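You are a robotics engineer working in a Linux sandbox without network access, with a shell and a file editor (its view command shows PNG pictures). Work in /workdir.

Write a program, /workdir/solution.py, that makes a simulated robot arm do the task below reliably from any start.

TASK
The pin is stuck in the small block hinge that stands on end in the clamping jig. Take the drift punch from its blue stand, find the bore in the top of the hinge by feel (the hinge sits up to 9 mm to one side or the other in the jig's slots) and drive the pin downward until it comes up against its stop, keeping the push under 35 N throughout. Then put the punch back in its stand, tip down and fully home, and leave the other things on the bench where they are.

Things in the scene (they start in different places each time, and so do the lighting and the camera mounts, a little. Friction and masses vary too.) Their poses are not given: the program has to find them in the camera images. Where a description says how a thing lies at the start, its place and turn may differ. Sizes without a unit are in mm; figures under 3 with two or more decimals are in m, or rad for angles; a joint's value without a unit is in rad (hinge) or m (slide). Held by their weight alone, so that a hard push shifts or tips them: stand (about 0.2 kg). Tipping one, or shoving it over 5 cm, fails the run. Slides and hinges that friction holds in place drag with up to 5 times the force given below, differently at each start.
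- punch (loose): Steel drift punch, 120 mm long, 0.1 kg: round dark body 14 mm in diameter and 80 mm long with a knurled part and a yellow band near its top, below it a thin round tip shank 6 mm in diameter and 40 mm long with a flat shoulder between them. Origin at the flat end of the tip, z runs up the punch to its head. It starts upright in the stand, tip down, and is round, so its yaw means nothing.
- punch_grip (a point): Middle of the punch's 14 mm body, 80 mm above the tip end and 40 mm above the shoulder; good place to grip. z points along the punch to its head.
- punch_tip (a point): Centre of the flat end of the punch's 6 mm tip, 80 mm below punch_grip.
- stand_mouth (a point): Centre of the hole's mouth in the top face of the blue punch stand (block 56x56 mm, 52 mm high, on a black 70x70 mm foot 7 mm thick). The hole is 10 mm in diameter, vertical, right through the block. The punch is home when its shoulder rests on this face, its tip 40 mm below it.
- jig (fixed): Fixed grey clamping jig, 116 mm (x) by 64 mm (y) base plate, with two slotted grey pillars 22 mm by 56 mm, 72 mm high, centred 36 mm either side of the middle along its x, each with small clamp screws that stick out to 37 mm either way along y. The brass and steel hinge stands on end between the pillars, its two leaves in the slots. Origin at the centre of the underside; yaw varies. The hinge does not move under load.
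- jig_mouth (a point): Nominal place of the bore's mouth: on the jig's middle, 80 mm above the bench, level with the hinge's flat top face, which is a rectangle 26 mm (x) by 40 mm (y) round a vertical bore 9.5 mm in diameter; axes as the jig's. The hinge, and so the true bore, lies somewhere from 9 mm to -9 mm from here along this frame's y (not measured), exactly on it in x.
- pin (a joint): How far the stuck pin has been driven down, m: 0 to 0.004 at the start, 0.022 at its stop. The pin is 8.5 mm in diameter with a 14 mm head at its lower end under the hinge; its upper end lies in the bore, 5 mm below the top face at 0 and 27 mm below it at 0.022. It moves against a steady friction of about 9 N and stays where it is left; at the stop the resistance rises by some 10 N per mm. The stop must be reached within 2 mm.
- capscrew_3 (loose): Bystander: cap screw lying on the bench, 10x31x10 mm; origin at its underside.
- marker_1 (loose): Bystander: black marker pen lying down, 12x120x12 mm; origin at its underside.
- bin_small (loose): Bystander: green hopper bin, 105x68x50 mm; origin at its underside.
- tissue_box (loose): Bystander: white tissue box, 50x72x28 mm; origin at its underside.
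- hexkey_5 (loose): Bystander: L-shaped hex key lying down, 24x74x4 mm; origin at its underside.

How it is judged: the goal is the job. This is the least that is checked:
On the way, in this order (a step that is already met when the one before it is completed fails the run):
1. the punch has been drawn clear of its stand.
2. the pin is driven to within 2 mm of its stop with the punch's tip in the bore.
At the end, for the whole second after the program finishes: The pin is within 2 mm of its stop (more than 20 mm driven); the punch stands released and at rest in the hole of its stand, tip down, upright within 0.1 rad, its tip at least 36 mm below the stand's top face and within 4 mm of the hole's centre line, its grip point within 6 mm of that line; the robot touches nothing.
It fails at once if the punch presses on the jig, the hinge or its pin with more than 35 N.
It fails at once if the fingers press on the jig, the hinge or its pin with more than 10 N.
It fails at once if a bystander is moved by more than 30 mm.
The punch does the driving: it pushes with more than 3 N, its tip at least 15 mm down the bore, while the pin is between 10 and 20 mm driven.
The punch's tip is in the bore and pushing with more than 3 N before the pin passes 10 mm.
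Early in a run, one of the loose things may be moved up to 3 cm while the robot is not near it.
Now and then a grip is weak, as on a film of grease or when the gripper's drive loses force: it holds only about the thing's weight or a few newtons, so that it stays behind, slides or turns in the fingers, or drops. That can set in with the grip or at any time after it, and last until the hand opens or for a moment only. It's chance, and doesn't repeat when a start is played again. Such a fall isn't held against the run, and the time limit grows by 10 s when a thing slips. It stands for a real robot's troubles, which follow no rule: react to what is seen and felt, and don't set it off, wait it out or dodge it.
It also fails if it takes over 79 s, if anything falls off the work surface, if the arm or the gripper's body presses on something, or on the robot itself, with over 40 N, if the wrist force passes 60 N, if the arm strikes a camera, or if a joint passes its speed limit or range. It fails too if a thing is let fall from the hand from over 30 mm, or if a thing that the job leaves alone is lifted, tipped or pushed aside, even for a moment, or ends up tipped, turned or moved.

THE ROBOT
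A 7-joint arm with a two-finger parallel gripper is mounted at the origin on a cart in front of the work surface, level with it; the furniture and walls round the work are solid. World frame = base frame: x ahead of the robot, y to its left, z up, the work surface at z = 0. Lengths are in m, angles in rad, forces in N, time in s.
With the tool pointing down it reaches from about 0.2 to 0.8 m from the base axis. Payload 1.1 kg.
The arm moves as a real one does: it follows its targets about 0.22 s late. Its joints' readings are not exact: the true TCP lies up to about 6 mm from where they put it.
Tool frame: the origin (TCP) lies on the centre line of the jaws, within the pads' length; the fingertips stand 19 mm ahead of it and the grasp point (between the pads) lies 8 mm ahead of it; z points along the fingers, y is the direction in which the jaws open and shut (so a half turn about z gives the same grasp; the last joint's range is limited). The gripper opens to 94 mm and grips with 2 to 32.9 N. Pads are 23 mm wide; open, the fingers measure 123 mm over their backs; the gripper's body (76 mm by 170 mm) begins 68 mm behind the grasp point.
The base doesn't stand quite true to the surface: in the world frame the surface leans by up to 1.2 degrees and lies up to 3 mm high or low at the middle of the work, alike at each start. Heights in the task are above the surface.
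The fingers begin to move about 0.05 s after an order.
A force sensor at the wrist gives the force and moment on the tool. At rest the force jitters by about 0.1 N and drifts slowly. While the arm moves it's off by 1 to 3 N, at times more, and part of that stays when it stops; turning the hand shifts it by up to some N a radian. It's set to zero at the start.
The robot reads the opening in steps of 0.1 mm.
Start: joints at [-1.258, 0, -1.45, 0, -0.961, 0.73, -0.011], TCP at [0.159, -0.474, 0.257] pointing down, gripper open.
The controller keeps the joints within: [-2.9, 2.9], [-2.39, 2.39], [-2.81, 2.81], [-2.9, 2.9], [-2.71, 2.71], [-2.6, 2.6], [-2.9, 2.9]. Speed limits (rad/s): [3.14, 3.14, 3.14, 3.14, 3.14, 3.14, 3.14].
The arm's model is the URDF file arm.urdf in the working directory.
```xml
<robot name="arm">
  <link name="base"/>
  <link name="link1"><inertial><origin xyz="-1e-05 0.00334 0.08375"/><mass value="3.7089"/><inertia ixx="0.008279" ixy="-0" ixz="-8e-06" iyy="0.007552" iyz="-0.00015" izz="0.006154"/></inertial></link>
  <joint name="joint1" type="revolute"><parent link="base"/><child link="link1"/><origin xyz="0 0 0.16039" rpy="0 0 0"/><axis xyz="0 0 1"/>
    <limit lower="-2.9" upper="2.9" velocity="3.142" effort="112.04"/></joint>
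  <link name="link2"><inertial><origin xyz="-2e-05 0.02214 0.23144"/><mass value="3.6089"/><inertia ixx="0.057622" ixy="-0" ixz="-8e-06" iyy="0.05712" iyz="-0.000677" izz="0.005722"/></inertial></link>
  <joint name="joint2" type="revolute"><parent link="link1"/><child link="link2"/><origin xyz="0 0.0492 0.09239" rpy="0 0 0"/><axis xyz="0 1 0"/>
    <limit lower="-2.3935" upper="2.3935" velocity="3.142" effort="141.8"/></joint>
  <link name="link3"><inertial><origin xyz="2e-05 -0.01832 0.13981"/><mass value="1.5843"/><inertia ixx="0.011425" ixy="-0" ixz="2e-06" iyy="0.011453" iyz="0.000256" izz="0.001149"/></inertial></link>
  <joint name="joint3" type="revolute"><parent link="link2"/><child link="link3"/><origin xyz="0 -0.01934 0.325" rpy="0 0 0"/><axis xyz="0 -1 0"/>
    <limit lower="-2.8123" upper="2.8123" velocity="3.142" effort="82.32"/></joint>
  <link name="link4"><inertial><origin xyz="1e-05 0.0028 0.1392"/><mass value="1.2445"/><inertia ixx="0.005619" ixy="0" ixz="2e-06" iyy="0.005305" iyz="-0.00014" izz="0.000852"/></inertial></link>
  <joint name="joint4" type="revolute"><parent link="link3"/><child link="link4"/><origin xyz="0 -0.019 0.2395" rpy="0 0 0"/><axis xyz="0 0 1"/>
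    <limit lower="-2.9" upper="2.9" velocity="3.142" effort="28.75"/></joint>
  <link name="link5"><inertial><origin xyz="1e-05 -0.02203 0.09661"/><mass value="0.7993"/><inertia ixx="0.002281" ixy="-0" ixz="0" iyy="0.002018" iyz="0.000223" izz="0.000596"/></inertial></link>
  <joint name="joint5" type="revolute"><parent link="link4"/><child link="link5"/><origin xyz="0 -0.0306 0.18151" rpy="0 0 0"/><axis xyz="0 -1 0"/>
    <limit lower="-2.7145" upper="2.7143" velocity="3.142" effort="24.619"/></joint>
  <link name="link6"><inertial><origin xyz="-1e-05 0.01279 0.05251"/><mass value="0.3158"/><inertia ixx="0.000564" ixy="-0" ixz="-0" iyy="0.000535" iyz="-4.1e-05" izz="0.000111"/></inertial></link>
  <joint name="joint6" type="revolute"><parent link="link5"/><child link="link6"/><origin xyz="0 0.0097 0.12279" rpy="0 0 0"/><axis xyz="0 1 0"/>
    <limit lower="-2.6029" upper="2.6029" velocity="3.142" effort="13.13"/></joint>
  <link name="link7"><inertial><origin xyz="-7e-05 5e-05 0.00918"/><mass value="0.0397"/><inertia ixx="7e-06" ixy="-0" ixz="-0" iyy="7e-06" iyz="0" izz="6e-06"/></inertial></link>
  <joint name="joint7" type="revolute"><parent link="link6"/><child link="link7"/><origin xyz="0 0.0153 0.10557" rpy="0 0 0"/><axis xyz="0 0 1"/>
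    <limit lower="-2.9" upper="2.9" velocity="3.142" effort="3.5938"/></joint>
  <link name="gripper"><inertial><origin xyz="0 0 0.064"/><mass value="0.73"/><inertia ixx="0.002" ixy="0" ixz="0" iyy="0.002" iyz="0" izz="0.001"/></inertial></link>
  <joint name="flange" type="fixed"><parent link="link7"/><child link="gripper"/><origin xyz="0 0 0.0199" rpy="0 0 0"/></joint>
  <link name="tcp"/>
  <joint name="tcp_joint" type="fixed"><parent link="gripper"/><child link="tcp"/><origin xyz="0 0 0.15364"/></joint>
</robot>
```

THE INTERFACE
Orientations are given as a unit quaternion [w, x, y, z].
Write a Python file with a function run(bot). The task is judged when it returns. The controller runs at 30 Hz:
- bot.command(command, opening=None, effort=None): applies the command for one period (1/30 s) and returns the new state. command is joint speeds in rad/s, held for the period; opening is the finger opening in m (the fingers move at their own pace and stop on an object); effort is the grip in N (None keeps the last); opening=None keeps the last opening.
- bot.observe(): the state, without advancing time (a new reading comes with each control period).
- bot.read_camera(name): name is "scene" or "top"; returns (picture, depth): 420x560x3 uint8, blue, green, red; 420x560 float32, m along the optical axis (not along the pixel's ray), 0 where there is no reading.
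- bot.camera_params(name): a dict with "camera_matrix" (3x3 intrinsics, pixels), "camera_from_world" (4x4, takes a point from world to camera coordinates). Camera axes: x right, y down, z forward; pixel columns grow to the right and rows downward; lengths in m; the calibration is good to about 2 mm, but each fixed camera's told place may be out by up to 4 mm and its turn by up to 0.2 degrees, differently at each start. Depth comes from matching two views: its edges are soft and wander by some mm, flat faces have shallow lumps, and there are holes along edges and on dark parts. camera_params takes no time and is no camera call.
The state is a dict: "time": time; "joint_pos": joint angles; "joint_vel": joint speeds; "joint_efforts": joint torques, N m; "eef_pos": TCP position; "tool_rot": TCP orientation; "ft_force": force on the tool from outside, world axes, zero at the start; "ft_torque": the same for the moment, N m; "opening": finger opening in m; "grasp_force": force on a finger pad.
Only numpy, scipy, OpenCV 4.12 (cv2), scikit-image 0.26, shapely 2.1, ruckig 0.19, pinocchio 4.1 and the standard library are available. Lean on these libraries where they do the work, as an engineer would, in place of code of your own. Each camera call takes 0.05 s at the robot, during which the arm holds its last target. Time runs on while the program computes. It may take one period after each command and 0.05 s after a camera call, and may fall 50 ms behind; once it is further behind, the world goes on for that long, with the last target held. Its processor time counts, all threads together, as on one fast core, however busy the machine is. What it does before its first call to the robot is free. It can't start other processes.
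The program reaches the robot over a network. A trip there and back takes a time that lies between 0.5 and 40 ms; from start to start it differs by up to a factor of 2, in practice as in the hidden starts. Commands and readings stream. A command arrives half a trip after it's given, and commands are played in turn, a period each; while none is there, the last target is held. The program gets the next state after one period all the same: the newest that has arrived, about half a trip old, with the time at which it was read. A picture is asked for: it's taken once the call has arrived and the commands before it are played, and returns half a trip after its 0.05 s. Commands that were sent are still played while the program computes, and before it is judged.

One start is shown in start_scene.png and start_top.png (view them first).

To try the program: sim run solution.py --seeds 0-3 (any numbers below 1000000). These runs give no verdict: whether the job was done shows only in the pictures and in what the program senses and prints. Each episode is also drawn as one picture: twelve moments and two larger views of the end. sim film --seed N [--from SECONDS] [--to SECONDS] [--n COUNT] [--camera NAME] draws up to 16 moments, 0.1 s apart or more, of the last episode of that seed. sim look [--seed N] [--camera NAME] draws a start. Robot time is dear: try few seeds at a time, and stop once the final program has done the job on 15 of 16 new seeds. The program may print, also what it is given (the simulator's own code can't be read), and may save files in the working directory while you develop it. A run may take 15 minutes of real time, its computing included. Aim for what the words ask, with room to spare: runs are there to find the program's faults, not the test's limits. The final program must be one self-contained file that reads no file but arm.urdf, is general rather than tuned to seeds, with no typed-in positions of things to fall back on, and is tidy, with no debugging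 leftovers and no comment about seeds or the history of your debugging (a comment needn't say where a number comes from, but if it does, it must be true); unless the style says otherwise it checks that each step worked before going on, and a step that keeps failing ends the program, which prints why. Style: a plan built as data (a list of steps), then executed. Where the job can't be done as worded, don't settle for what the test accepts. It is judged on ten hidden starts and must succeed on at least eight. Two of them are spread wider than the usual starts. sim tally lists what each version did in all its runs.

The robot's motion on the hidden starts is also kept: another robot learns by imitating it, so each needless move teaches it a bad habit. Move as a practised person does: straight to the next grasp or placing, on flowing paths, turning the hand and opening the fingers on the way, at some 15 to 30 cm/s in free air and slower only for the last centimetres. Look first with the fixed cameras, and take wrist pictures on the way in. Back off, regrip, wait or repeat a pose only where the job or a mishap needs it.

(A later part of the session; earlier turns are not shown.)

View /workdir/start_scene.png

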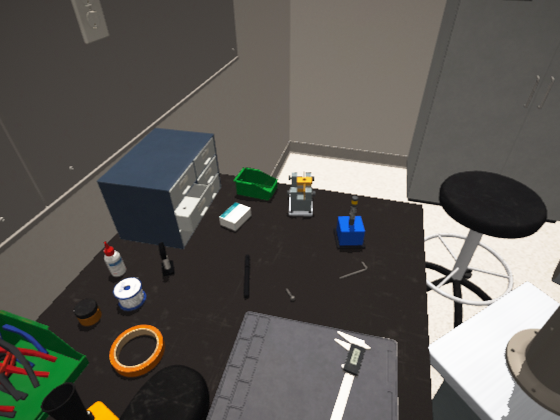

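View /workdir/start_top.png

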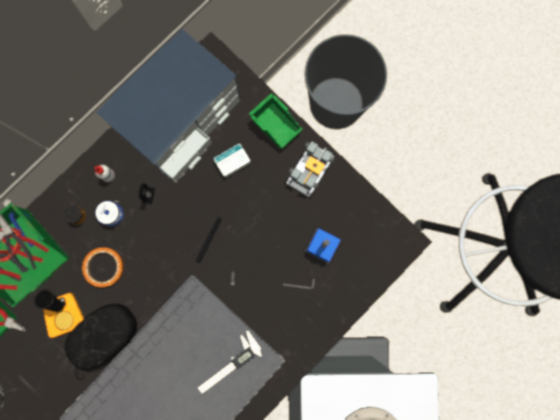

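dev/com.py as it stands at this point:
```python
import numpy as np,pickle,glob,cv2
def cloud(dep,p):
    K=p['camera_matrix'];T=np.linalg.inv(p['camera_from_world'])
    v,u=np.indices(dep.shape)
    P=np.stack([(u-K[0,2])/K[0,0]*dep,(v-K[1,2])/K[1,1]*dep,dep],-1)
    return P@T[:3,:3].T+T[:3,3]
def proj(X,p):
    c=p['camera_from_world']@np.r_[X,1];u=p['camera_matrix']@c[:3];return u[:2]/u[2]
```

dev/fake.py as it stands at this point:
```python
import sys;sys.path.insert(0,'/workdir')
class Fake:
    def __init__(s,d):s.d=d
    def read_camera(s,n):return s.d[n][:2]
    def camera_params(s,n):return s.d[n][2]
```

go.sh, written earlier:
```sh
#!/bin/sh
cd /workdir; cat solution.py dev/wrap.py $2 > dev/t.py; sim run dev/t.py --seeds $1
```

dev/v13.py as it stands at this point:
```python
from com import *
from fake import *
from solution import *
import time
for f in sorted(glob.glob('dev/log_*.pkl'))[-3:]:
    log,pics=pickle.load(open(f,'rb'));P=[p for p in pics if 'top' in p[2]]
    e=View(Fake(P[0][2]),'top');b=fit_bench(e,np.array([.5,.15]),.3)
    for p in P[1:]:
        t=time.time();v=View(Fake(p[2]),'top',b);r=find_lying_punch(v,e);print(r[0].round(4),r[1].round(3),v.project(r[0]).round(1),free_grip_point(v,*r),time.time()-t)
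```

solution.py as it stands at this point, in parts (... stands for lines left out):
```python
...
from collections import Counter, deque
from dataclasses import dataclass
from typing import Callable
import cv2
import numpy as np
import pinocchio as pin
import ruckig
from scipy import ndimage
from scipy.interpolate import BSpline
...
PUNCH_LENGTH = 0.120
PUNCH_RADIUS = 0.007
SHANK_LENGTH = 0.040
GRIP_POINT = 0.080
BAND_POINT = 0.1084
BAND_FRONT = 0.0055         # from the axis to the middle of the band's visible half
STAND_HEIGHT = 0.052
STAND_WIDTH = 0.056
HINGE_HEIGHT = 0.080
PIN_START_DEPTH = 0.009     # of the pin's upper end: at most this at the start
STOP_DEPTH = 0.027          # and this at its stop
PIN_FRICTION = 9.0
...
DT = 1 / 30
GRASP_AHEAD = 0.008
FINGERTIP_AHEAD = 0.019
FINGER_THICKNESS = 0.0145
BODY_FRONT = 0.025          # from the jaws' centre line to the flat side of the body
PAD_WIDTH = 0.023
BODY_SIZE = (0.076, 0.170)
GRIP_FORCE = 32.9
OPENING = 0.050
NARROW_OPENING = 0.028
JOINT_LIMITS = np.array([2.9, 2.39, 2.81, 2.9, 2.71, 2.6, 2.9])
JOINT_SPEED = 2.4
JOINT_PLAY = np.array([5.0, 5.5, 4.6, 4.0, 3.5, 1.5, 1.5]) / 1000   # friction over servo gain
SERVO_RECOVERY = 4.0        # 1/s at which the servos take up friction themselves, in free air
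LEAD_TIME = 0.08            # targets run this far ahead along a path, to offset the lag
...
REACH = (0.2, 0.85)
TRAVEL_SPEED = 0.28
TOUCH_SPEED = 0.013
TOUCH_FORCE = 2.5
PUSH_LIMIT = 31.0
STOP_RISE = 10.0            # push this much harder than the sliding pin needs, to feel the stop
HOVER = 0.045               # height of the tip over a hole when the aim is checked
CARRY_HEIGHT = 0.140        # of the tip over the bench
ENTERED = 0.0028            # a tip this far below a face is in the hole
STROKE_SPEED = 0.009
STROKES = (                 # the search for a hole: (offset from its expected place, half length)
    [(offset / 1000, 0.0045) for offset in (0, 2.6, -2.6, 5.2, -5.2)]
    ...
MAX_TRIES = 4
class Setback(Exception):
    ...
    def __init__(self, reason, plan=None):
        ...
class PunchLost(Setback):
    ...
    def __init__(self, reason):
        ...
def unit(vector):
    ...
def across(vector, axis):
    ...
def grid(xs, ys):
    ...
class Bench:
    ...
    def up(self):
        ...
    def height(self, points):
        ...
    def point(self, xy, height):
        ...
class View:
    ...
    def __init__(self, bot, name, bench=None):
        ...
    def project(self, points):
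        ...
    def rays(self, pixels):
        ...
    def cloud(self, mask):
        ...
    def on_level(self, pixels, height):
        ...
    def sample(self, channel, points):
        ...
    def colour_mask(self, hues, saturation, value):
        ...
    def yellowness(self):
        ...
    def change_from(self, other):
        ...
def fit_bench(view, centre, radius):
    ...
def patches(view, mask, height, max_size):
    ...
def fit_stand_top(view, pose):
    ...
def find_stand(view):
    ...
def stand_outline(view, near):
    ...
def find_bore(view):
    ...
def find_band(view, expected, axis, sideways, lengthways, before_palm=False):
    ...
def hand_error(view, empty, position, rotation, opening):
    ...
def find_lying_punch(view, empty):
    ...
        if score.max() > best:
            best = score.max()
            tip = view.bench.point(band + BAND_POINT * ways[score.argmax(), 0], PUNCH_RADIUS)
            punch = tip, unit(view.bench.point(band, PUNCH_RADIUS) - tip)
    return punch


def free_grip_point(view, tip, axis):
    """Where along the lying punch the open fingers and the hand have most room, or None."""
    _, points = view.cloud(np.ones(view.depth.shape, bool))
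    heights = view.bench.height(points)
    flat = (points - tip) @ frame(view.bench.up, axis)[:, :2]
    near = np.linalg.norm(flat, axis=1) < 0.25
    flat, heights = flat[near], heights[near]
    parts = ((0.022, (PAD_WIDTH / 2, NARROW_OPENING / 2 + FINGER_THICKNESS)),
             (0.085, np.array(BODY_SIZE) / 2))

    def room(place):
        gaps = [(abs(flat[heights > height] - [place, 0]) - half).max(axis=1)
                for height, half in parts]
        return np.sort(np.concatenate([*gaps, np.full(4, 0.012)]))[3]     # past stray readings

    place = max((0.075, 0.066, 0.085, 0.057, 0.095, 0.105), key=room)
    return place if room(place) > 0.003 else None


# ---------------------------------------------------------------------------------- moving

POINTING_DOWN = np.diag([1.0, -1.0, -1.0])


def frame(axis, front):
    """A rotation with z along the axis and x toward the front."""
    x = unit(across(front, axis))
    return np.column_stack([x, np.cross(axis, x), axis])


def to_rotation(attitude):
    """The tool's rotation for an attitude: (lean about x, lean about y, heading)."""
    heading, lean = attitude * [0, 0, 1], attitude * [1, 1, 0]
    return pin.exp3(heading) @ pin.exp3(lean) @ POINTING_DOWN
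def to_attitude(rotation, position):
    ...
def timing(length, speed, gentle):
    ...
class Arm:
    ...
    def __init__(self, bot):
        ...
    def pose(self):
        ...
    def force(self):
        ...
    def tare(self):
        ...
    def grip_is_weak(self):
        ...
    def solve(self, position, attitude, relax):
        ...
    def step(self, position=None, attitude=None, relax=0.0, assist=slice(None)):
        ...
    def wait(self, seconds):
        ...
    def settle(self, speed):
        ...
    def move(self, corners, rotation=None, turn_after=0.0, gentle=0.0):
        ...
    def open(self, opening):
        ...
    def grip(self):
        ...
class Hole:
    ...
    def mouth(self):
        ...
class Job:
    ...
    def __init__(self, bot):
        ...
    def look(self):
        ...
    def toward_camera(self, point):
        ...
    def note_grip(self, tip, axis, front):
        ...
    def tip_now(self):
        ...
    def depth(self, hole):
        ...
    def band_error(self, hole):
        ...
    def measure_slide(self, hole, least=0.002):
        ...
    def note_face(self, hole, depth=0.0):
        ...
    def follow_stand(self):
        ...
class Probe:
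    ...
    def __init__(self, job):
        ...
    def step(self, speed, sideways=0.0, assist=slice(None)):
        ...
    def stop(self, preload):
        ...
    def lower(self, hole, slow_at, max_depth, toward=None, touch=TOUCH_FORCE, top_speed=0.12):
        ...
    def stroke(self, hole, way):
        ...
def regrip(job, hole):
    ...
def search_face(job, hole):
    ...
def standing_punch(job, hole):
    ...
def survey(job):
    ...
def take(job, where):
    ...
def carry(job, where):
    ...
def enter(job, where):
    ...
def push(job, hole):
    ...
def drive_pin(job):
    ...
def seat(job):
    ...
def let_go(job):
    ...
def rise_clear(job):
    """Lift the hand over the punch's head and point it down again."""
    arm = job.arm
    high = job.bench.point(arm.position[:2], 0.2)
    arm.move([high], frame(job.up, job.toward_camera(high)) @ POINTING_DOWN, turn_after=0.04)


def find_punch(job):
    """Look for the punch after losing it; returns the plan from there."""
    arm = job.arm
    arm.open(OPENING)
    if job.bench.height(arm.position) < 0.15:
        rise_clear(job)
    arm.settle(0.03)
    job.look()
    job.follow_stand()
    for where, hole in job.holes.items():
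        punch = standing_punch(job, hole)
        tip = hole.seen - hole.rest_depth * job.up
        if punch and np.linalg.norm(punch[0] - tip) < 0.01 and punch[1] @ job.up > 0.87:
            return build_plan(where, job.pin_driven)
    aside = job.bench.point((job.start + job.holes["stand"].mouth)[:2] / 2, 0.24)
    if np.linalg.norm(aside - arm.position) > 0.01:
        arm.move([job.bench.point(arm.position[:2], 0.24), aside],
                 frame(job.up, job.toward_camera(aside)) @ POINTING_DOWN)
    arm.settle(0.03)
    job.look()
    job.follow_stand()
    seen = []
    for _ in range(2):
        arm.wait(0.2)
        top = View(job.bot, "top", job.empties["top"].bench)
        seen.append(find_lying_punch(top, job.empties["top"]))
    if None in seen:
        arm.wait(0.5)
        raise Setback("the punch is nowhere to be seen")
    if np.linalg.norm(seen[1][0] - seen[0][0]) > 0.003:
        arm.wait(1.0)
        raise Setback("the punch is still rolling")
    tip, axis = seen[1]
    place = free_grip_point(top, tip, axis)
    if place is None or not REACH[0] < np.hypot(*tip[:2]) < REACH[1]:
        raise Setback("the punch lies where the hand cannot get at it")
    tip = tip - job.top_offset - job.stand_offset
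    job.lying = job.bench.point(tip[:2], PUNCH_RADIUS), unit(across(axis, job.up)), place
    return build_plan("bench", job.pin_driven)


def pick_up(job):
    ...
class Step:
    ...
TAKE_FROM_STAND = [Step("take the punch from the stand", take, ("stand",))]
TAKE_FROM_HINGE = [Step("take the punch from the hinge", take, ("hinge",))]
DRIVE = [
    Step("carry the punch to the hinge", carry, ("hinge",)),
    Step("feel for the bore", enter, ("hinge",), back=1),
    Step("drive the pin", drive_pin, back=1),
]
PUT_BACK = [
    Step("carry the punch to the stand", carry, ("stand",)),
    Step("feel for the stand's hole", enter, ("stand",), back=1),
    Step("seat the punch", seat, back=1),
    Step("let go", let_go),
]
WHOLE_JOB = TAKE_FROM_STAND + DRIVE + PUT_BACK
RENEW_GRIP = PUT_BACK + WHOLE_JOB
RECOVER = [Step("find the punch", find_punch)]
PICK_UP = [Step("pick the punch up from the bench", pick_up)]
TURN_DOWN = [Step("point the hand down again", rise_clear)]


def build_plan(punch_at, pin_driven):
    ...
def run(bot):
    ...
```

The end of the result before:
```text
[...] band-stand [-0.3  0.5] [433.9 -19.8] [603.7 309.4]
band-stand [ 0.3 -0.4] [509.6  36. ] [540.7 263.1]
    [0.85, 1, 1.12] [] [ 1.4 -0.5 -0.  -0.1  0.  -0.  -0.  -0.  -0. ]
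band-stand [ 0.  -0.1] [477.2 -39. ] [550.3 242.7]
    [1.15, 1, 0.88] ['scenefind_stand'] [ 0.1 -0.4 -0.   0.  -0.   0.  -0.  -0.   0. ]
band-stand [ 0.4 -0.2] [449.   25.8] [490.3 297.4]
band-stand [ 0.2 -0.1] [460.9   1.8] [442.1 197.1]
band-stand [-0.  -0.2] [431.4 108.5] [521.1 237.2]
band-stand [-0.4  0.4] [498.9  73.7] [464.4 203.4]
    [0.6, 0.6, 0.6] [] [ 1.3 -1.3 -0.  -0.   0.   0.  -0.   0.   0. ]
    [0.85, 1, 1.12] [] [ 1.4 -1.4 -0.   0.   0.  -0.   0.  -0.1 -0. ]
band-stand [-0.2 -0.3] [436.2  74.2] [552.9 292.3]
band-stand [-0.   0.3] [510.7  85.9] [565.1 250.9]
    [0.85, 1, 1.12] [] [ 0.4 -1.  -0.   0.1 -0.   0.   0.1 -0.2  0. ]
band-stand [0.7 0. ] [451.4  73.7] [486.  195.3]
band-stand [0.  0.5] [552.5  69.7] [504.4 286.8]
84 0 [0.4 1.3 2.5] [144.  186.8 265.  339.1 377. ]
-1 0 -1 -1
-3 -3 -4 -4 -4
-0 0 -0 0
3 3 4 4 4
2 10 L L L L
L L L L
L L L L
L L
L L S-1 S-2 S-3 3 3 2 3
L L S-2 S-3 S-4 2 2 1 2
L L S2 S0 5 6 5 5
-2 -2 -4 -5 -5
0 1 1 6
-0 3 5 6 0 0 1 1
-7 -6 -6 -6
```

```bash
cd /workdir; sim run solution.py --seeds 100-107
```

```text
seed 100: ran (20.37 s, 0.06 s of it while the program computed)
  peaks (forces smoothed over 0.04 s; joint_speed as a share of its limit): {'wrist_N': 20.5, 'joint_speed': 0.25}
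  printed:
    The stop was felt with the tip 26.8 mm down the bore.
    The pin is at its stop and the punch is home.
seed 101: ran (20.1 s)
  peaks (forces smoothed over 0.04 s; joint_speed as a share of its limit): {'wrist_N': 20.48, 'joint_speed': 0.22}
  printed:
    The stop was felt with the tip 27.2 mm down the bore.
    The pin is at its stop and the punch is home.
seed 102: ran (20.16 s, 0.17 s of it while the program computed)
  peaks (forces smoothed over 0.04 s; joint_speed as a share of its limit): {'wrist_N': 22.23, 'joint_speed': 0.22}
  printed:
    The stop was felt with the tip 26.9 mm down the bore.
    The pin is at its stop and the punch is home.
seed 103: ran (20.19 s, 0.07 s of it while the program computed)
  peaks (forces smoothed over 0.04 s; joint_speed as a share of its limit): {'wrist_N': 20.62, 'joint_speed': 0.25}
  printed:
    The stop was felt with the tip 26.8 mm down the bore.
    The pin is at its stop and the punch is home.
seed 104: ran (20.62 s)
  peaks (forces smoothed over 0.04 s; joint_speed as a share of its limit): {'wrist_N': 19.7, 'joint_speed': 0.23}
  printed:
    The stop was felt with the tip 26.5 mm down the bore.
    The pin is at its stop and the punch is home.
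seed 105: ran (21.38 s, 0.08 s of it while the program computed)
  peaks (forces smoothed over 0.04 s; joint_speed as a share of its limit): {'wrist_N': 21.14, 'joint_speed': 0.22}
  printed:
    drive the pin: the grip gave way 5 mm down the bore
    The stop was felt with the tip 25.7 mm down the bore.
    The pin is at its stop and the punch is home.
seed 106: ran (20.38 s, 0.07 s of it while the program computed)
  peaks (forces smoothed over 0.04 s; joint_speed as a share of its limit): {'wrist_N': 19.42, 'joint_speed': 0.22}
  printed:
    The stop was felt with the tip 26.8 mm down the bore.
    The pin is at its stop and the punch is home.
seed 107: ran (21.14 s, 0.12 s of it while the program computed)
  peaks (forces smoothed over 0.04 s; joint_speed as a share of its limit): {'wrist_N': 20.61, 'joint_speed': 0.22}
  printed:
    The stop was felt with the tip 26.8 mm down the bore.
    The pin is at its stop and the punch is home.
seed 100 drawn, picture: /workdir/pics/film_30_100.png
seed 101 drawn, picture: /workdir/pics/film_30_101.png
seed 102 drawn, picture: /workdir/pics/film_30_102.png
seed 103 drawn, picture: /workdir/pics/film_30_103.png
seed 104 drawn, picture: /workdir/pics/film_30_104.png
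seed 105 drawn, picture: /workdir/pics/film_30_105.png
seed 106 drawn, picture: /workdir/pics/film_30_106.png
seed 107 drawn, picture: /workdir/pics/film_30_107.png
8 run
```

```bash
cd /workdir; sim run solution.py --seeds 108-115; python - <<'E'
import cv2,glob,numpy as np
r=[]
for s in range(100,116):
    im=cv2.imread(sorted(glob.glob('pics/film_*_%d.png'%s))[-1])
    a=cv2.resize(im[105:195,95:215],(240,180),interpolation=cv2.INTER_CUBIC);b=im[675+210:675+390,790:1030]
    e=im[675+150:675+370,790:1030];c=np.vstack([cv2.resize(im[75:185,95:215],(240,220),interpolation=cv2.INTER_CUBIC),e]);c=np.hstack([c[:220],c[220:]]);cv2.putText(c,str(s),(4,18),0,.6,(0,255,255),2);r.append(c)
cv2.imwrite('dev/a.png',np.vstack([np.hstack(r[i:i+4]) for i in range(0,16,4)]))
E
```

View /workdir/dev/a.png

```text
seed 108: ran (19.59 s, 0.11 s of it while the program computed)
  peaks (forces smoothed over 0.04 s; joint_speed as a share of its limit): {'wrist_N': 20.59, 'joint_speed': 0.22}
  printed:
    The stop was felt with the tip 25.8 mm down the bore.
    The pin is at its stop and the punch is home.
seed 109: ran (19.69 s, 0.11 s of it while the program computed)
  peaks (forces smoothed over 0.04 s; joint_speed as a share of its limit): {'wrist_N': 21.37, 'joint_speed': 0.21}
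  printed:
    The stop was felt with the tip 27.7 mm down the bore.
    The pin is at its stop and the punch is home.
seed 110: ran (20.01 s, 0.07 s of it while the program computed)
  peaks (forces smoothed over 0.04 s; joint_speed as a share of its limit): {'wrist_N': 21.07, 'joint_speed': 0.25}
  printed:
    The stop was felt with the tip 26.7 mm down the bore.
    The pin is at its stop and the punch is home.
seed 111: ran (23.23 s, 0.15 s of it while the program computed)
  peaks (forces smoothed over 0.04 s; joint_speed as a share of its limit): {'wrist_N': 20.92, 'joint_speed': 0.21}
  printed:
    The stop was felt with the tip 27.0 mm down the bore.
    The pin is at its stop and the punch is home.
seed 112: ran (19.97 s, 0.07 s of it while the program computed)
  peaks (forces smoothed over 0.04 s; joint_speed as a share of its limit): {'wrist_N': 20.88, 'joint_speed': 0.22}
  printed:
    The stop was felt with the tip 27.5 mm down the bore.
    The pin is at its stop and the punch is home.
seed 113: ran (20.12 s, 0.11 s of it while the program computed)
  peaks (forces smoothed over 0.04 s; joint_speed as a share of its limit): {'wrist_N': 20.21, 'joint_speed': 0.21}
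  printed:
    The stop was felt with the tip 27.5 mm down the bore.
    The pin is at its stop and the punch is home.
seed 114: ran (19.24 s, 0.09 s of it while the program computed)
  peaks (forces smoothed over 0.04 s; joint_speed as a share of its limit): {'wrist_N': 22.12, 'joint_speed': 0.24}
  printed:
    The stop was felt with the tip 26.5 mm down the bore.
    The pin is at its stop and the punch is home.
seed 115: ran (20.22 s, 0.17 s of it while the program computed)
  peaks (forces smoothed over 0.04 s; joint_speed as a share of its limit): {'wrist_N': 21.42, 'joint_speed': 0.22}
  printed:
    The stop was felt with the tip 27.0 mm down the bore.
    The pin is at its stop and the punch is home.
seed 108 drawn, picture: /workdir/pics/film_38_108.png
seed 109 drawn, picture: /workdir/pics/film_38_109.png
seed 110 drawn, picture: /workdir/pics/film_38_110.png
seed 111 drawn, picture: /workdir/pics/film_38_111.png
seed 112 drawn, picture: /workdir/pics/film_38_112.png
seed 113 drawn, picture: /workdir/pics/film_38_113.png
seed 114 drawn, picture: /workdir/pics/film_38_114.png
seed 115 drawn, picture: /workdir/pics/film_38_115.png
8 run
```

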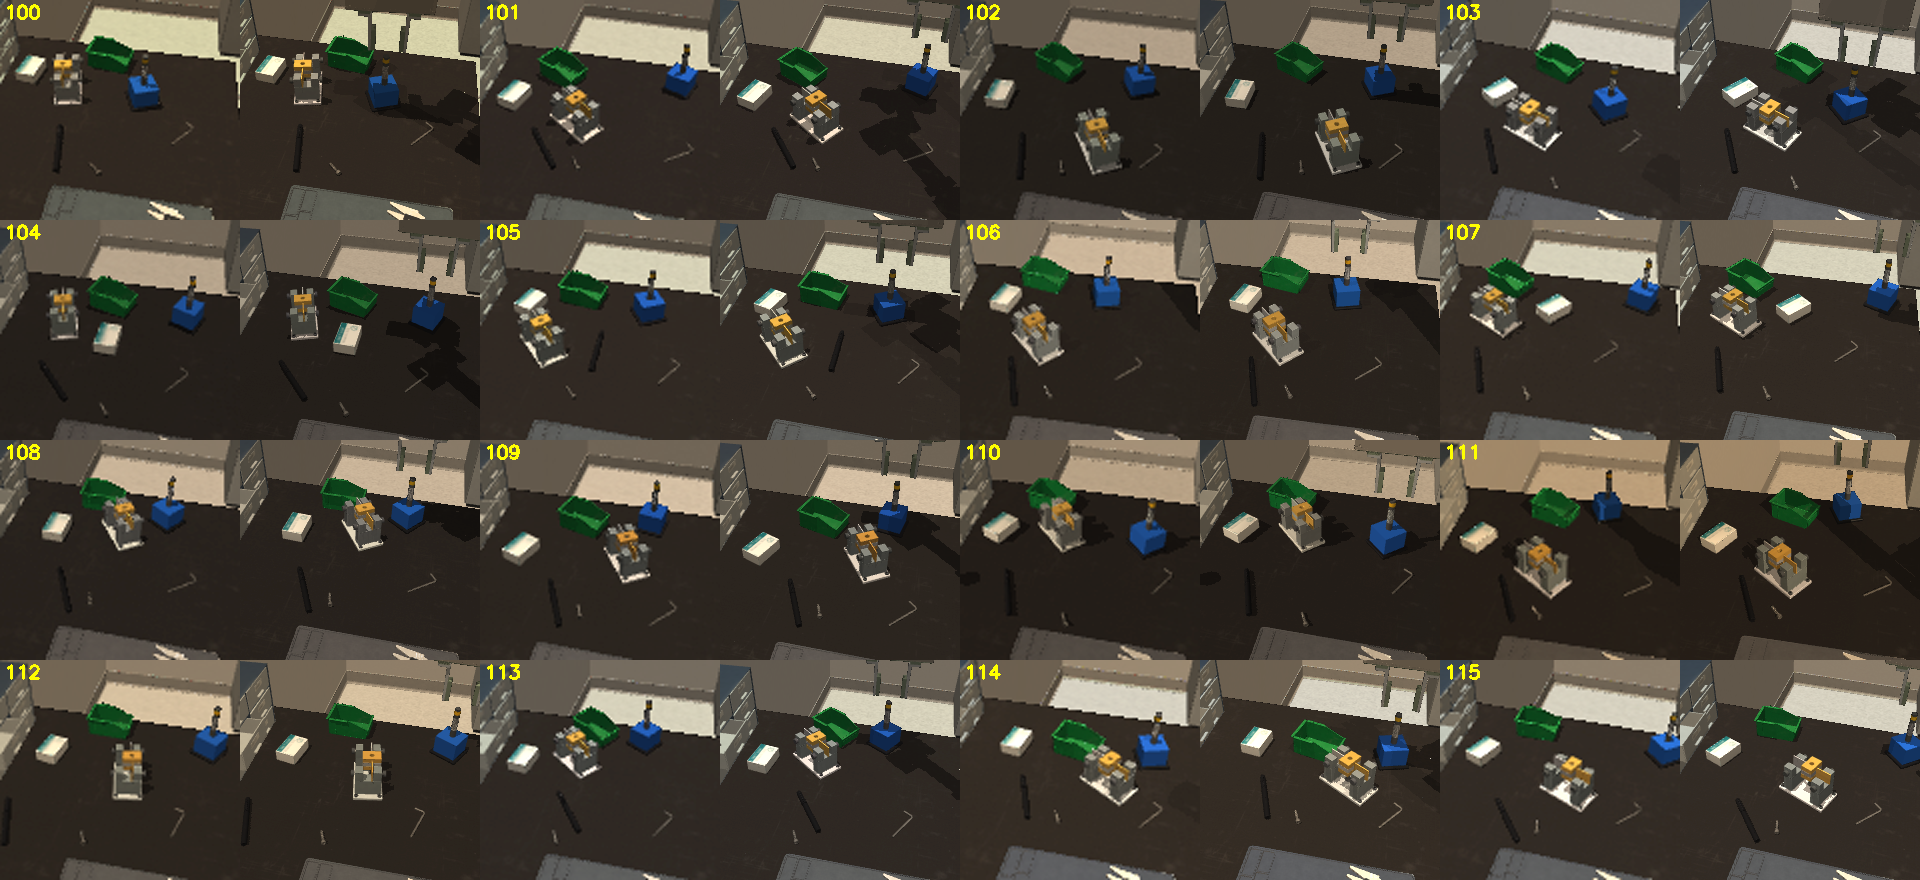

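```bash
cd /workdir; sim tally; rm -rf __pycache__; grep -nE 'seed|debug|pickle|TODO' solution.py; awk 'length>100' solution.py | wc -l
```

```text
versions 1-2: 7 runs
version 3, dev/t.py: 2 runs, on seeds 1-2; peak wrist force 21 N, highest fall 0 mm, largest shift of a thing to be left alone 0 mm
version 4, dev/t.py: 1 runs, on seeds 3; peak wrist force 20 N, highest fall 0 mm, largest shift of a thing to be left alone 0 mm
version 5, dev/t.py: 1 runs, on seeds 4; peak wrist force 22 N, highest fall 0 mm, largest shift of a thing to be left alone 0 mm
version 6, dev/t.py: 1 runs, on seeds 5; peak wrist force 27 N, highest fall 88 mm, largest shift of a thing to be left alone 0 mm
version 7, dev/t.py: 2 runs, on seeds 6-7; peak wrist force 2 N, highest fall 202 mm, largest shift of a thing to be left alone 0 mm
version 8, dev/t.py: 2 runs, on seeds 6-7; peak wrist force 60 N, highest fall 289 mm, largest shift of a thing to be left alone 0 mm
version 9, dev/t.py: 2 runs, on seeds 6,8; peak wrist force 29 N, highest fall 356 mm, largest shift of a thing to be left alone 46 mm
version 10, dev/t.py: 1 runs, on seeds 9; peak wrist force 20 N, highest fall 0 mm, largest shift of a thing to be left alone 0 mm
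version 11, dev/t.py: 1 runs, on seeds 10; peak wrist force 21 N, highest fall 0 mm, largest shift of a thing to be left alone 0 mm
version 12, dev/t.py: 1 runs, on seeds 11; peak wrist force 21 N, highest fall 0 mm, largest shift of a thing to be left alone 0 mm
version 13, dev/t.py: 1 runs, on seeds 12; peak wrist force 20 N, highest fall 0 mm, largest shift of a thing to be left alone 0 mm
version 14, solution.py as it stands: 16 runs, on seeds 100-115; peak wrist force 22 N, highest fall 0 mm, largest shift of a thing to be left alone 0 mm
0
```

```bash
cd /workdir; python - <<'E'
import cv2,pickle,numpy as np
R=[]
for f in('dev/log_1799220959681801.pkl','dev/log_1799220963570557.pkl'):
    log,pics=pickle.load(open(f,'rb'));S=[p for p in pics if 'scene' in p[2]];r=[]
    for p in(S[0],[p for p in S if p[0]=='find_punch'][-1],S[-1]):
        im=cv2.resize(p[2]['scene'][0][160:360,190:420],None,fx=2.6,fy=2.6);im=cv2.convertScaleAbs(im,alpha=1.6);cv2.putText(im,'%s %.1f'%(p[0],p[1]['time']),(5,20),0,.7,(0,0,255),2);r.append(im)
    R.append(np.hstack(r))
cv2.imwrite('dev/a.png',np.vstack(R))
E
```

View /workdir/dev/a.png

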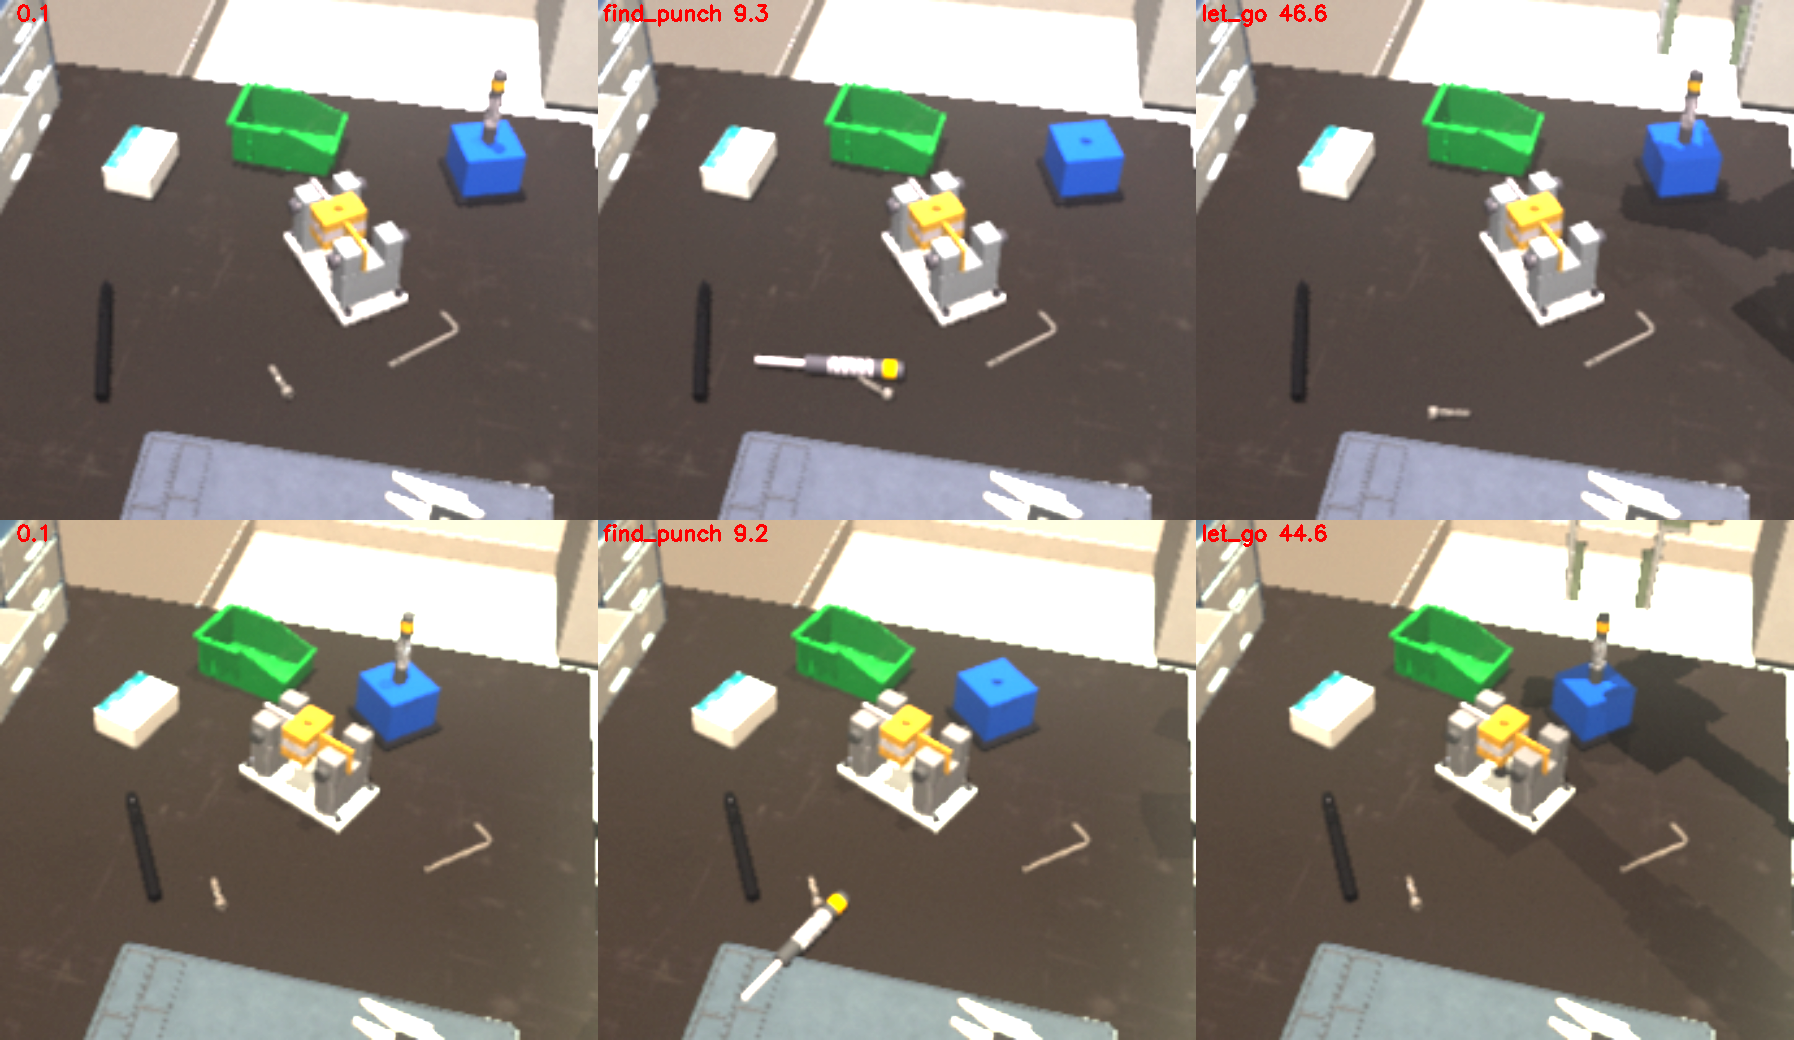

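```bash
cd /workdir; cat dev/edlib.py > dev/ed7.py; cat >> dev/ed7.py <<'E'
between("def free_grip_point","# ---------------------------------------------------------------------------------- moving",'''def free_grip_point(view, tip, axis):
    """Where along the lying punch the open fingers and the hand have most room, or None.

    Tall things show in the depth and rule a place out. Small flat ones show only in the
    picture and are avoided where possible.
    """
    axes = frame(view.bench.up, axis)[:, :2]
    _, points = view.cloud(np.ones(view.depth.shape, bool))
    points = points[np.linalg.norm(points - tip, axis=1) < 0.3]
    flat, heights = (points - tip) @ axes, view.bench.height(points)
    detail = cv2.absdiff(view.picture, cv2.medianBlur(view.picture, 21)).max(axis=2) > 14
    small = (view.on_level(np.argwhere(detail)[:, ::-1], PUNCH_RADIUS) - tip) @ axes
    small = small[abs(small[:, 1]) > PUNCH_RADIUS + 0.005]
    fingers = (PAD_WIDTH / 2, NARROW_OPENING / 2 + FINGER_THICKNESS)

    def gap(things, place, half_size):
        gaps = (abs(things - [place, 0]) - half_size).max(axis=1)
        return np.sort(np.append(gaps, np.full(4, 0.012)))[3]      # past a few stray readings

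    rooms = {}
    for place in (0.075, 0.066, 0.085, 0.057, 0.095, 0.105):
        room = min(gap(flat[heights > 0.022], place, fingers),
                   gap(flat[heights > 0.085], place, np.array(BODY_SIZE) / 2))
        if room > 0.003:
            rooms[place] = min(room, gap(small, place, fingers))
    return max(rooms, key=rooms.get, default=None)


''')
open('solution.py','w').write(s)
E
python dev/ed7.py; cat > dev/v18.py <<'E'
from com import *
from fake import *
from solution import *
r=[]
for f in sorted(glob.glob('dev/log_*.pkl')):
    log,pics=pickle.load(open(f,'rb'));P=[p for p in pics if 'top' in p[2]]
    if len(P)<2:continue
    e=View(Fake(P[0][2]),'top');b=fit_bench(e,np.array([.5,.15]),.3);v=View(Fake(P[-1][2]),'top',b);tip,ax=find_lying_punch(v,e);pl=free_grip_point(v,tip,ax);print(pl)
    F=frame(b.up,ax);uv=v.project(tip+grid(np.arange(-.01,.14,.0004),np.arange(-.06,.06,.0004))@F[:,:2].T).astype('f4');a=cv2.remap(v.picture,uv[...,0],uv[...,1],1)
    if pl: cv2.rectangle(a,(int((pl-.0015)/.0004),int(.0315/.0004)),(int((pl+.0215)/.0004),int(.0885/.0004)),(0,0,255))
    r.append(a)
while len(r)%4:r.append(r[0]*0)
cv2.imwrite('dev/a.png',np.vstack([np.hstack(r[i:i+4]) for i in range(0,len(r),4)]))
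E
python dev/v18.py
```

View /workdir/dev/a.png

```text
0.075
0.075
0.075
None
0.075
0.066
0.085
```

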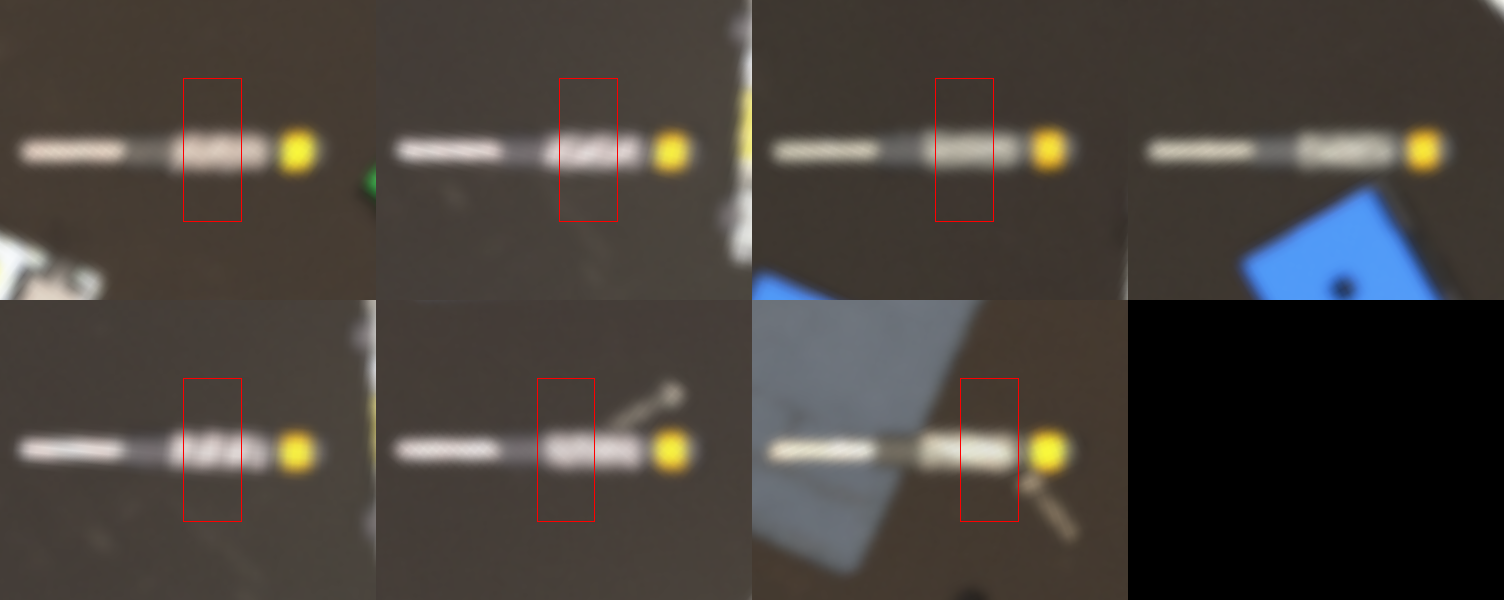

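```bash
cd /workdir; cat dev/edlib.py > dev/ed8.py; cat >> dev/ed8.py <<'E'
rep("""    detail = cv2.absdiff(view.picture, cv2.medianBlur(view.picture, 21)).max(axis=2) > 14
""","""    disc = cv2.getStructuringElement(cv2.MORPH_ELLIPSE, (9, 9))
    detail = np.maximum(cv2.morphologyEx(view.green, cv2.MORPH_TOPHAT, disc),
                        cv2.morphologyEx(view.green, cv2.MORPH_BLACKHAT, disc)) > 20
""")
open('solution.py','w').write(s)
E
python dev/ed8.py; python dev/v18.py; dev/go.sh 13 dev/drop.py
```

```text
0.075
0.075
0.075
None
0.075
0.066
0.075
seed 13: ran (46.17 s, 0.56 s of it while the program computed)
  peaks (forces smoothed over 0.04 s; joint_speed as a share of its limit): {'wrist_N': 20.37, 'joint_speed': 0.51}
  printed:
    carry the punch to the hinge: the punch has slipped out of the fingers
    The stop was felt with the tip 26.4 mm down the bore.
    The pin is at its stop and the punch is home.
    hand[-0.5 -0.2] | takes@4.7  | carryh@6.7  | find_punch@10.4  | pick_up@16.7  | band[-0.8 -3.1] | carrys@20.1  | enters@21.8 [ 0.5 -0.5 -4. ] F1/2 | band[-0.1 -0.6] | seat@23.3 [  0.2  -0.1 -40.9] F1/8 | let_go@24.5  | rise_clear@27.4  | hand[-0.3  0.8] | takes@29.9  | band[-2.4 -2.5] | carryh@32.6  | enterh@34.3 [-0.   0.1 -4.2] F1/2 | band[0.2 0.9] | drive_pin@37.6 [ -1.8  -1.6 -26.4] F12/22 | band[ 0.4 -2.2] | carrys@40.1  | enters@41.9 [ 0.   0.1 -3.9] F1/1 | band[ 0.4 -0.1] | seat@43.4 [ -0.2  -0.4 -40. ] F1/8 | let_go@44.6  log_1799221634096661.pkl mingrip 0
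seed 13 drawn, picture: /workdir/pics/film_39_13.png
1 run
```

```bash
cd /workdir; sim run solution.py --seeds 200-215 | grep -v drawn; sim tally | tail -2; python - <<'E'
import cv2,glob,numpy as np
r=[]
for s in range(200,216):
    im=cv2.imread(sorted(glob.glob('pics/film_*_%d.png'%s))[-1])
    c=np.hstack([cv2.resize(im[75:185,100:220],(240,220),interpolation=cv2.INTER_CUBIC),im[825:1045,800:1040]]);cv2.putText(c,str(s),(4,18),0,.6,(0,255,255),2);r.append(c)
cv2.imwrite('dev/a.png',np.vstack([np.hstack(r[i:i+4]) for i in range(0,16,4)]))
E
rm -rf __pycache__
```

View /workdir/dev/a.png

```text
seed 200: ran (20.92 s, 0.42 s of it while the program computed)
  peaks (forces smoothed over 0.04 s; joint_speed as a share of its limit): {'wrist_N': 20.22, 'joint_speed': 0.23}
  printed:
    The stop was felt with the tip 26.6 mm down the bore.
    The pin is at its stop and the punch is home.
seed 201: ran (19.96 s, 0.49 s of it while the program computed)
  peaks (forces smoothed over 0.04 s; joint_speed as a share of its limit): {'wrist_N': 21.73, 'joint_speed': 0.24}
  printed:
    The stop was felt with the tip 27.2 mm down the bore.
    The pin is at its stop and the punch is home.
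seed 202: ran (19.85 s, 0.38 s of it while the program computed)
  peaks (forces smoothed over 0.04 s; joint_speed as a share of its limit): {'wrist_N': 21.54, 'joint_speed': 0.21}
  printed:
    The stop was felt with the tip 27.4 mm down the bore.
    The pin is at its stop and the punch is home.
seed 203: ran (24.23 s, 0.48 s of it while the program computed)
  peaks (forces smoothed over 0.04 s; joint_speed as a share of its limit): {'wrist_N': 19.6, 'joint_speed': 0.22}
  printed:
    carry the punch to the hinge: the punch has slipped out of the fingers
    The stop was felt with the tip 27.2 mm down the bore.
    The pin is at its stop and the punch is home.
seed 204: ran (20.63 s, 0.07 s of it while the program computed)
  peaks (forces smoothed over 0.04 s; joint_speed as a share of its limit): {'wrist_N': 20.02, 'joint_speed': 0.22}
  printed:
    drive the pin: the grip gave way 5 mm down the bore
    The stop was felt with the tip 27.0 mm down the bore.
    The pin is at its stop and the punch is home.
seed 205: ran (30.15 s, 0.05 s of it while the program computed)
  peaks (forces smoothed over 0.04 s; joint_speed as a share of its limit): {'wrist_N': 19.88, 'joint_speed': 0.21}
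  printed:
    The stop was felt with the tip 27.3 mm down the bore.
    The pin is at its stop and the punch is home.
seed 206: ran (20.78 s, 0.17 s of it while the program computed)
  peaks (forces smoothed over 0.04 s; joint_speed as a share of its limit): {'wrist_N': 20.33, 'joint_speed': 0.21}
  printed:
    The stop was felt with the tip 27.5 mm down the bore.
    The pin is at its stop and the punch is home.
seed 207: ran (19.58 s, 0.12 s of it while the program computed)
  peaks (forces smoothed over 0.04 s; joint_speed as a share of its limit): {'wrist_N': 21.53, 'joint_speed': 0.21}
  printed:
    The stop was felt with the tip 27.1 mm down the bore.
    The pin is at its stop and the punch is home.
seed 208: ran (19.82 s, 0.07 s of it while the program computed)
  peaks (forces smoothed over 0.04 s; joint_speed as a share of its limit): {'wrist_N': 20.56, 'joint_speed': 0.25}
  printed:
    The stop was felt with the tip 26.7 mm down the bore.
    The pin is at its stop and the punch is home.
seed 209: ran (19.97 s, 0.07 s of it while the program computed)
  peaks (forces smoothed over 0.04 s; joint_speed as a share of its limit): {'wrist_N': 20.78, 'joint_speed': 0.22}
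  printed:
    The stop was felt with the tip 26.6 mm down the bore.
    The pin is at its stop and the punch is home.
seed 210: ran (22.37 s, 0.12 s of it while the program computed)
  peaks (forces smoothed over 0.04 s; joint_speed as a share of its limit): {'wrist_N': 21.45, 'joint_speed': 0.21}
  printed:
    The stop was felt with the tip 26.8 mm down the bore.
    The pin is at its stop and the punch is home.
seed 211: ran (19.47 s)
  peaks (forces smoothed over 0.04 s; joint_speed as a share of its limit): {'wrist_N': 20.43, 'joint_speed': 0.24}
  printed:
    The stop was felt with the tip 26.9 mm down the bore.
    The pin is at its stop and the punch is home.
seed 212: ran (19.34 s, 0.07 s of it while the program computed)
  peaks (forces smoothed over 0.04 s; joint_speed as a share of its limit): {'wrist_N': 21.36, 'joint_speed': 0.24}
  printed:
    The stop was felt with the tip 26.8 mm down the bore.
    The pin is at its stop and the punch is home.
seed 213: ran (20.67 s, 0.08 s of it while the program computed)
  peaks (forces smoothed over 0.04 s; joint_speed as a share of its limit): {'wrist_N': 20.7, 'joint_speed': 0.22}
  printed:
    The stop was felt with the tip 27.1 mm down the bore.
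    The pin is at its stop and the punch is home.
seed 214: ran (20.32 s, 0.12 s of it while the program computed)
  peaks (forces smoothed over 0.04 s; joint_speed as a share of its limit): {'wrist_N': 20.6, 'joint_speed': 0.24}
  printed:
    The stop was felt with the tip 25.7 mm down the bore.
    The pin is at its stop and the punch is home.
seed 215: ran (20.78 s, 0.17 s of it while the program computed)
  peaks (forces smoothed over 0.04 s; joint_speed as a share of its limit): {'wrist_N': 20.31, 'joint_speed': 0.22}
  printed:
    The stop was felt with the tip 27.3 mm down the bore.
    The pin is at its stop and the punch is home.
16 run
version 15, dev/t.py: 1 runs, on seeds 13; peak wrist force 20 N, highest fall 114 mm, largest shift of a thing to be left alone 0 mm
version 16, solution.py as it stands: 16 runs, on seeds 200-215; peak wrist force 22 N, highest fall 0 mm, largest shift of a thing to be left alone 0 mm
```

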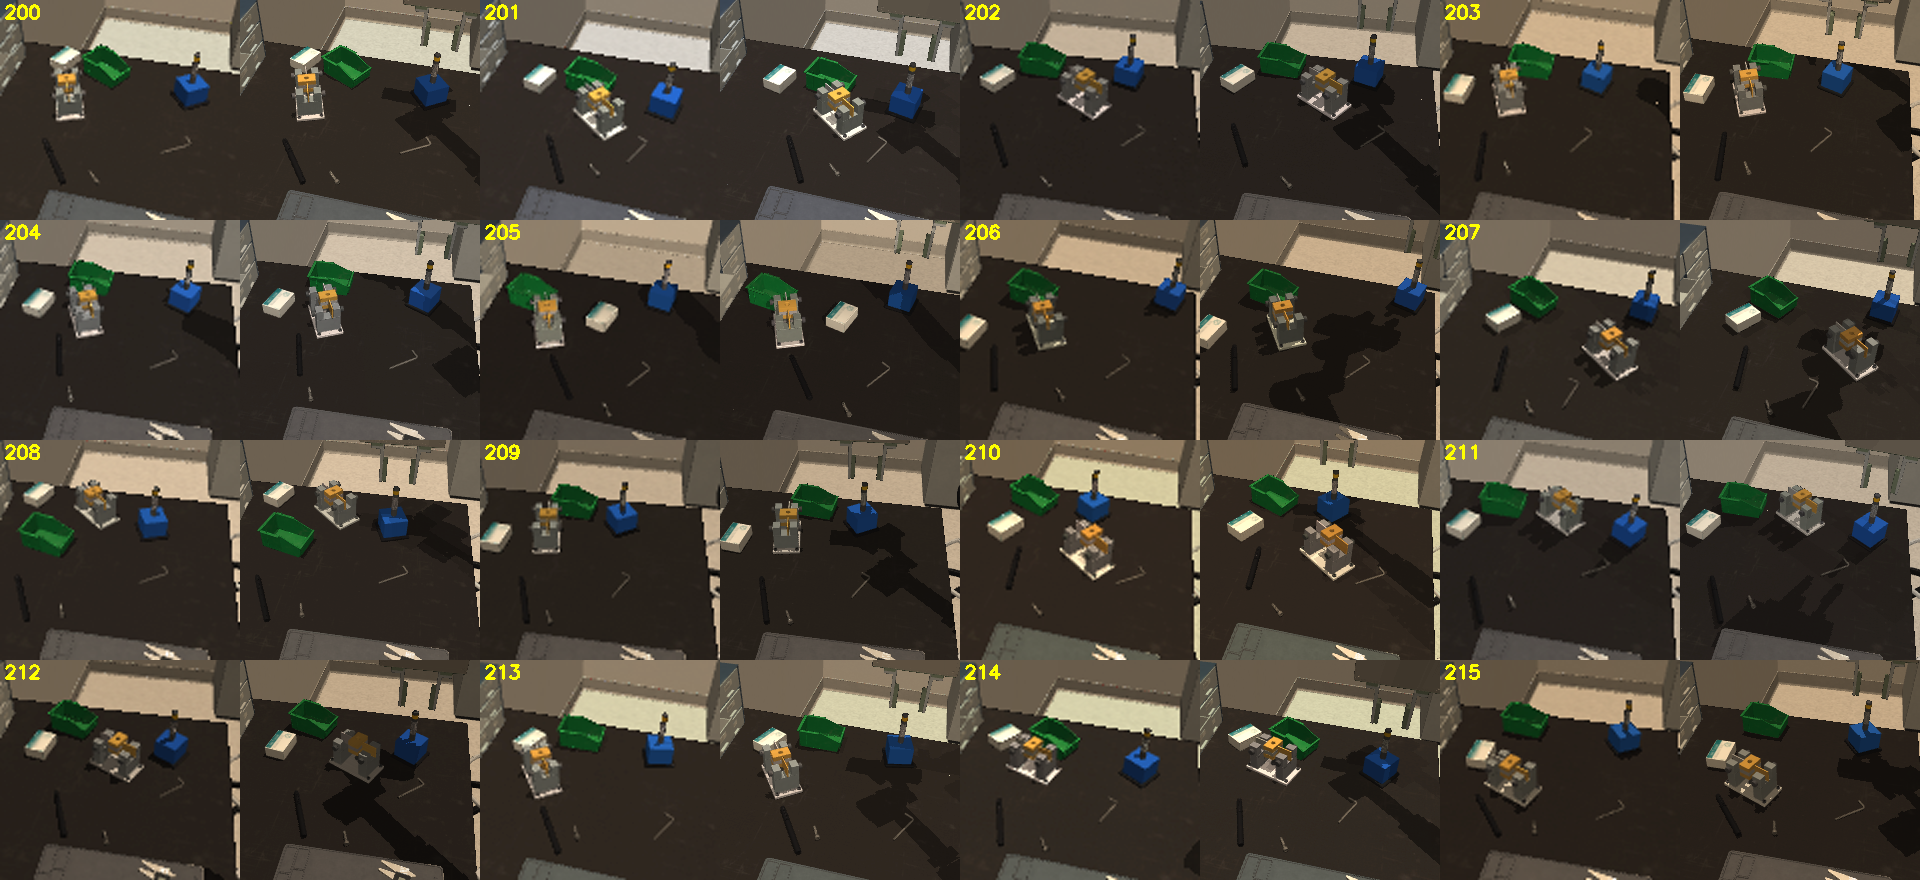

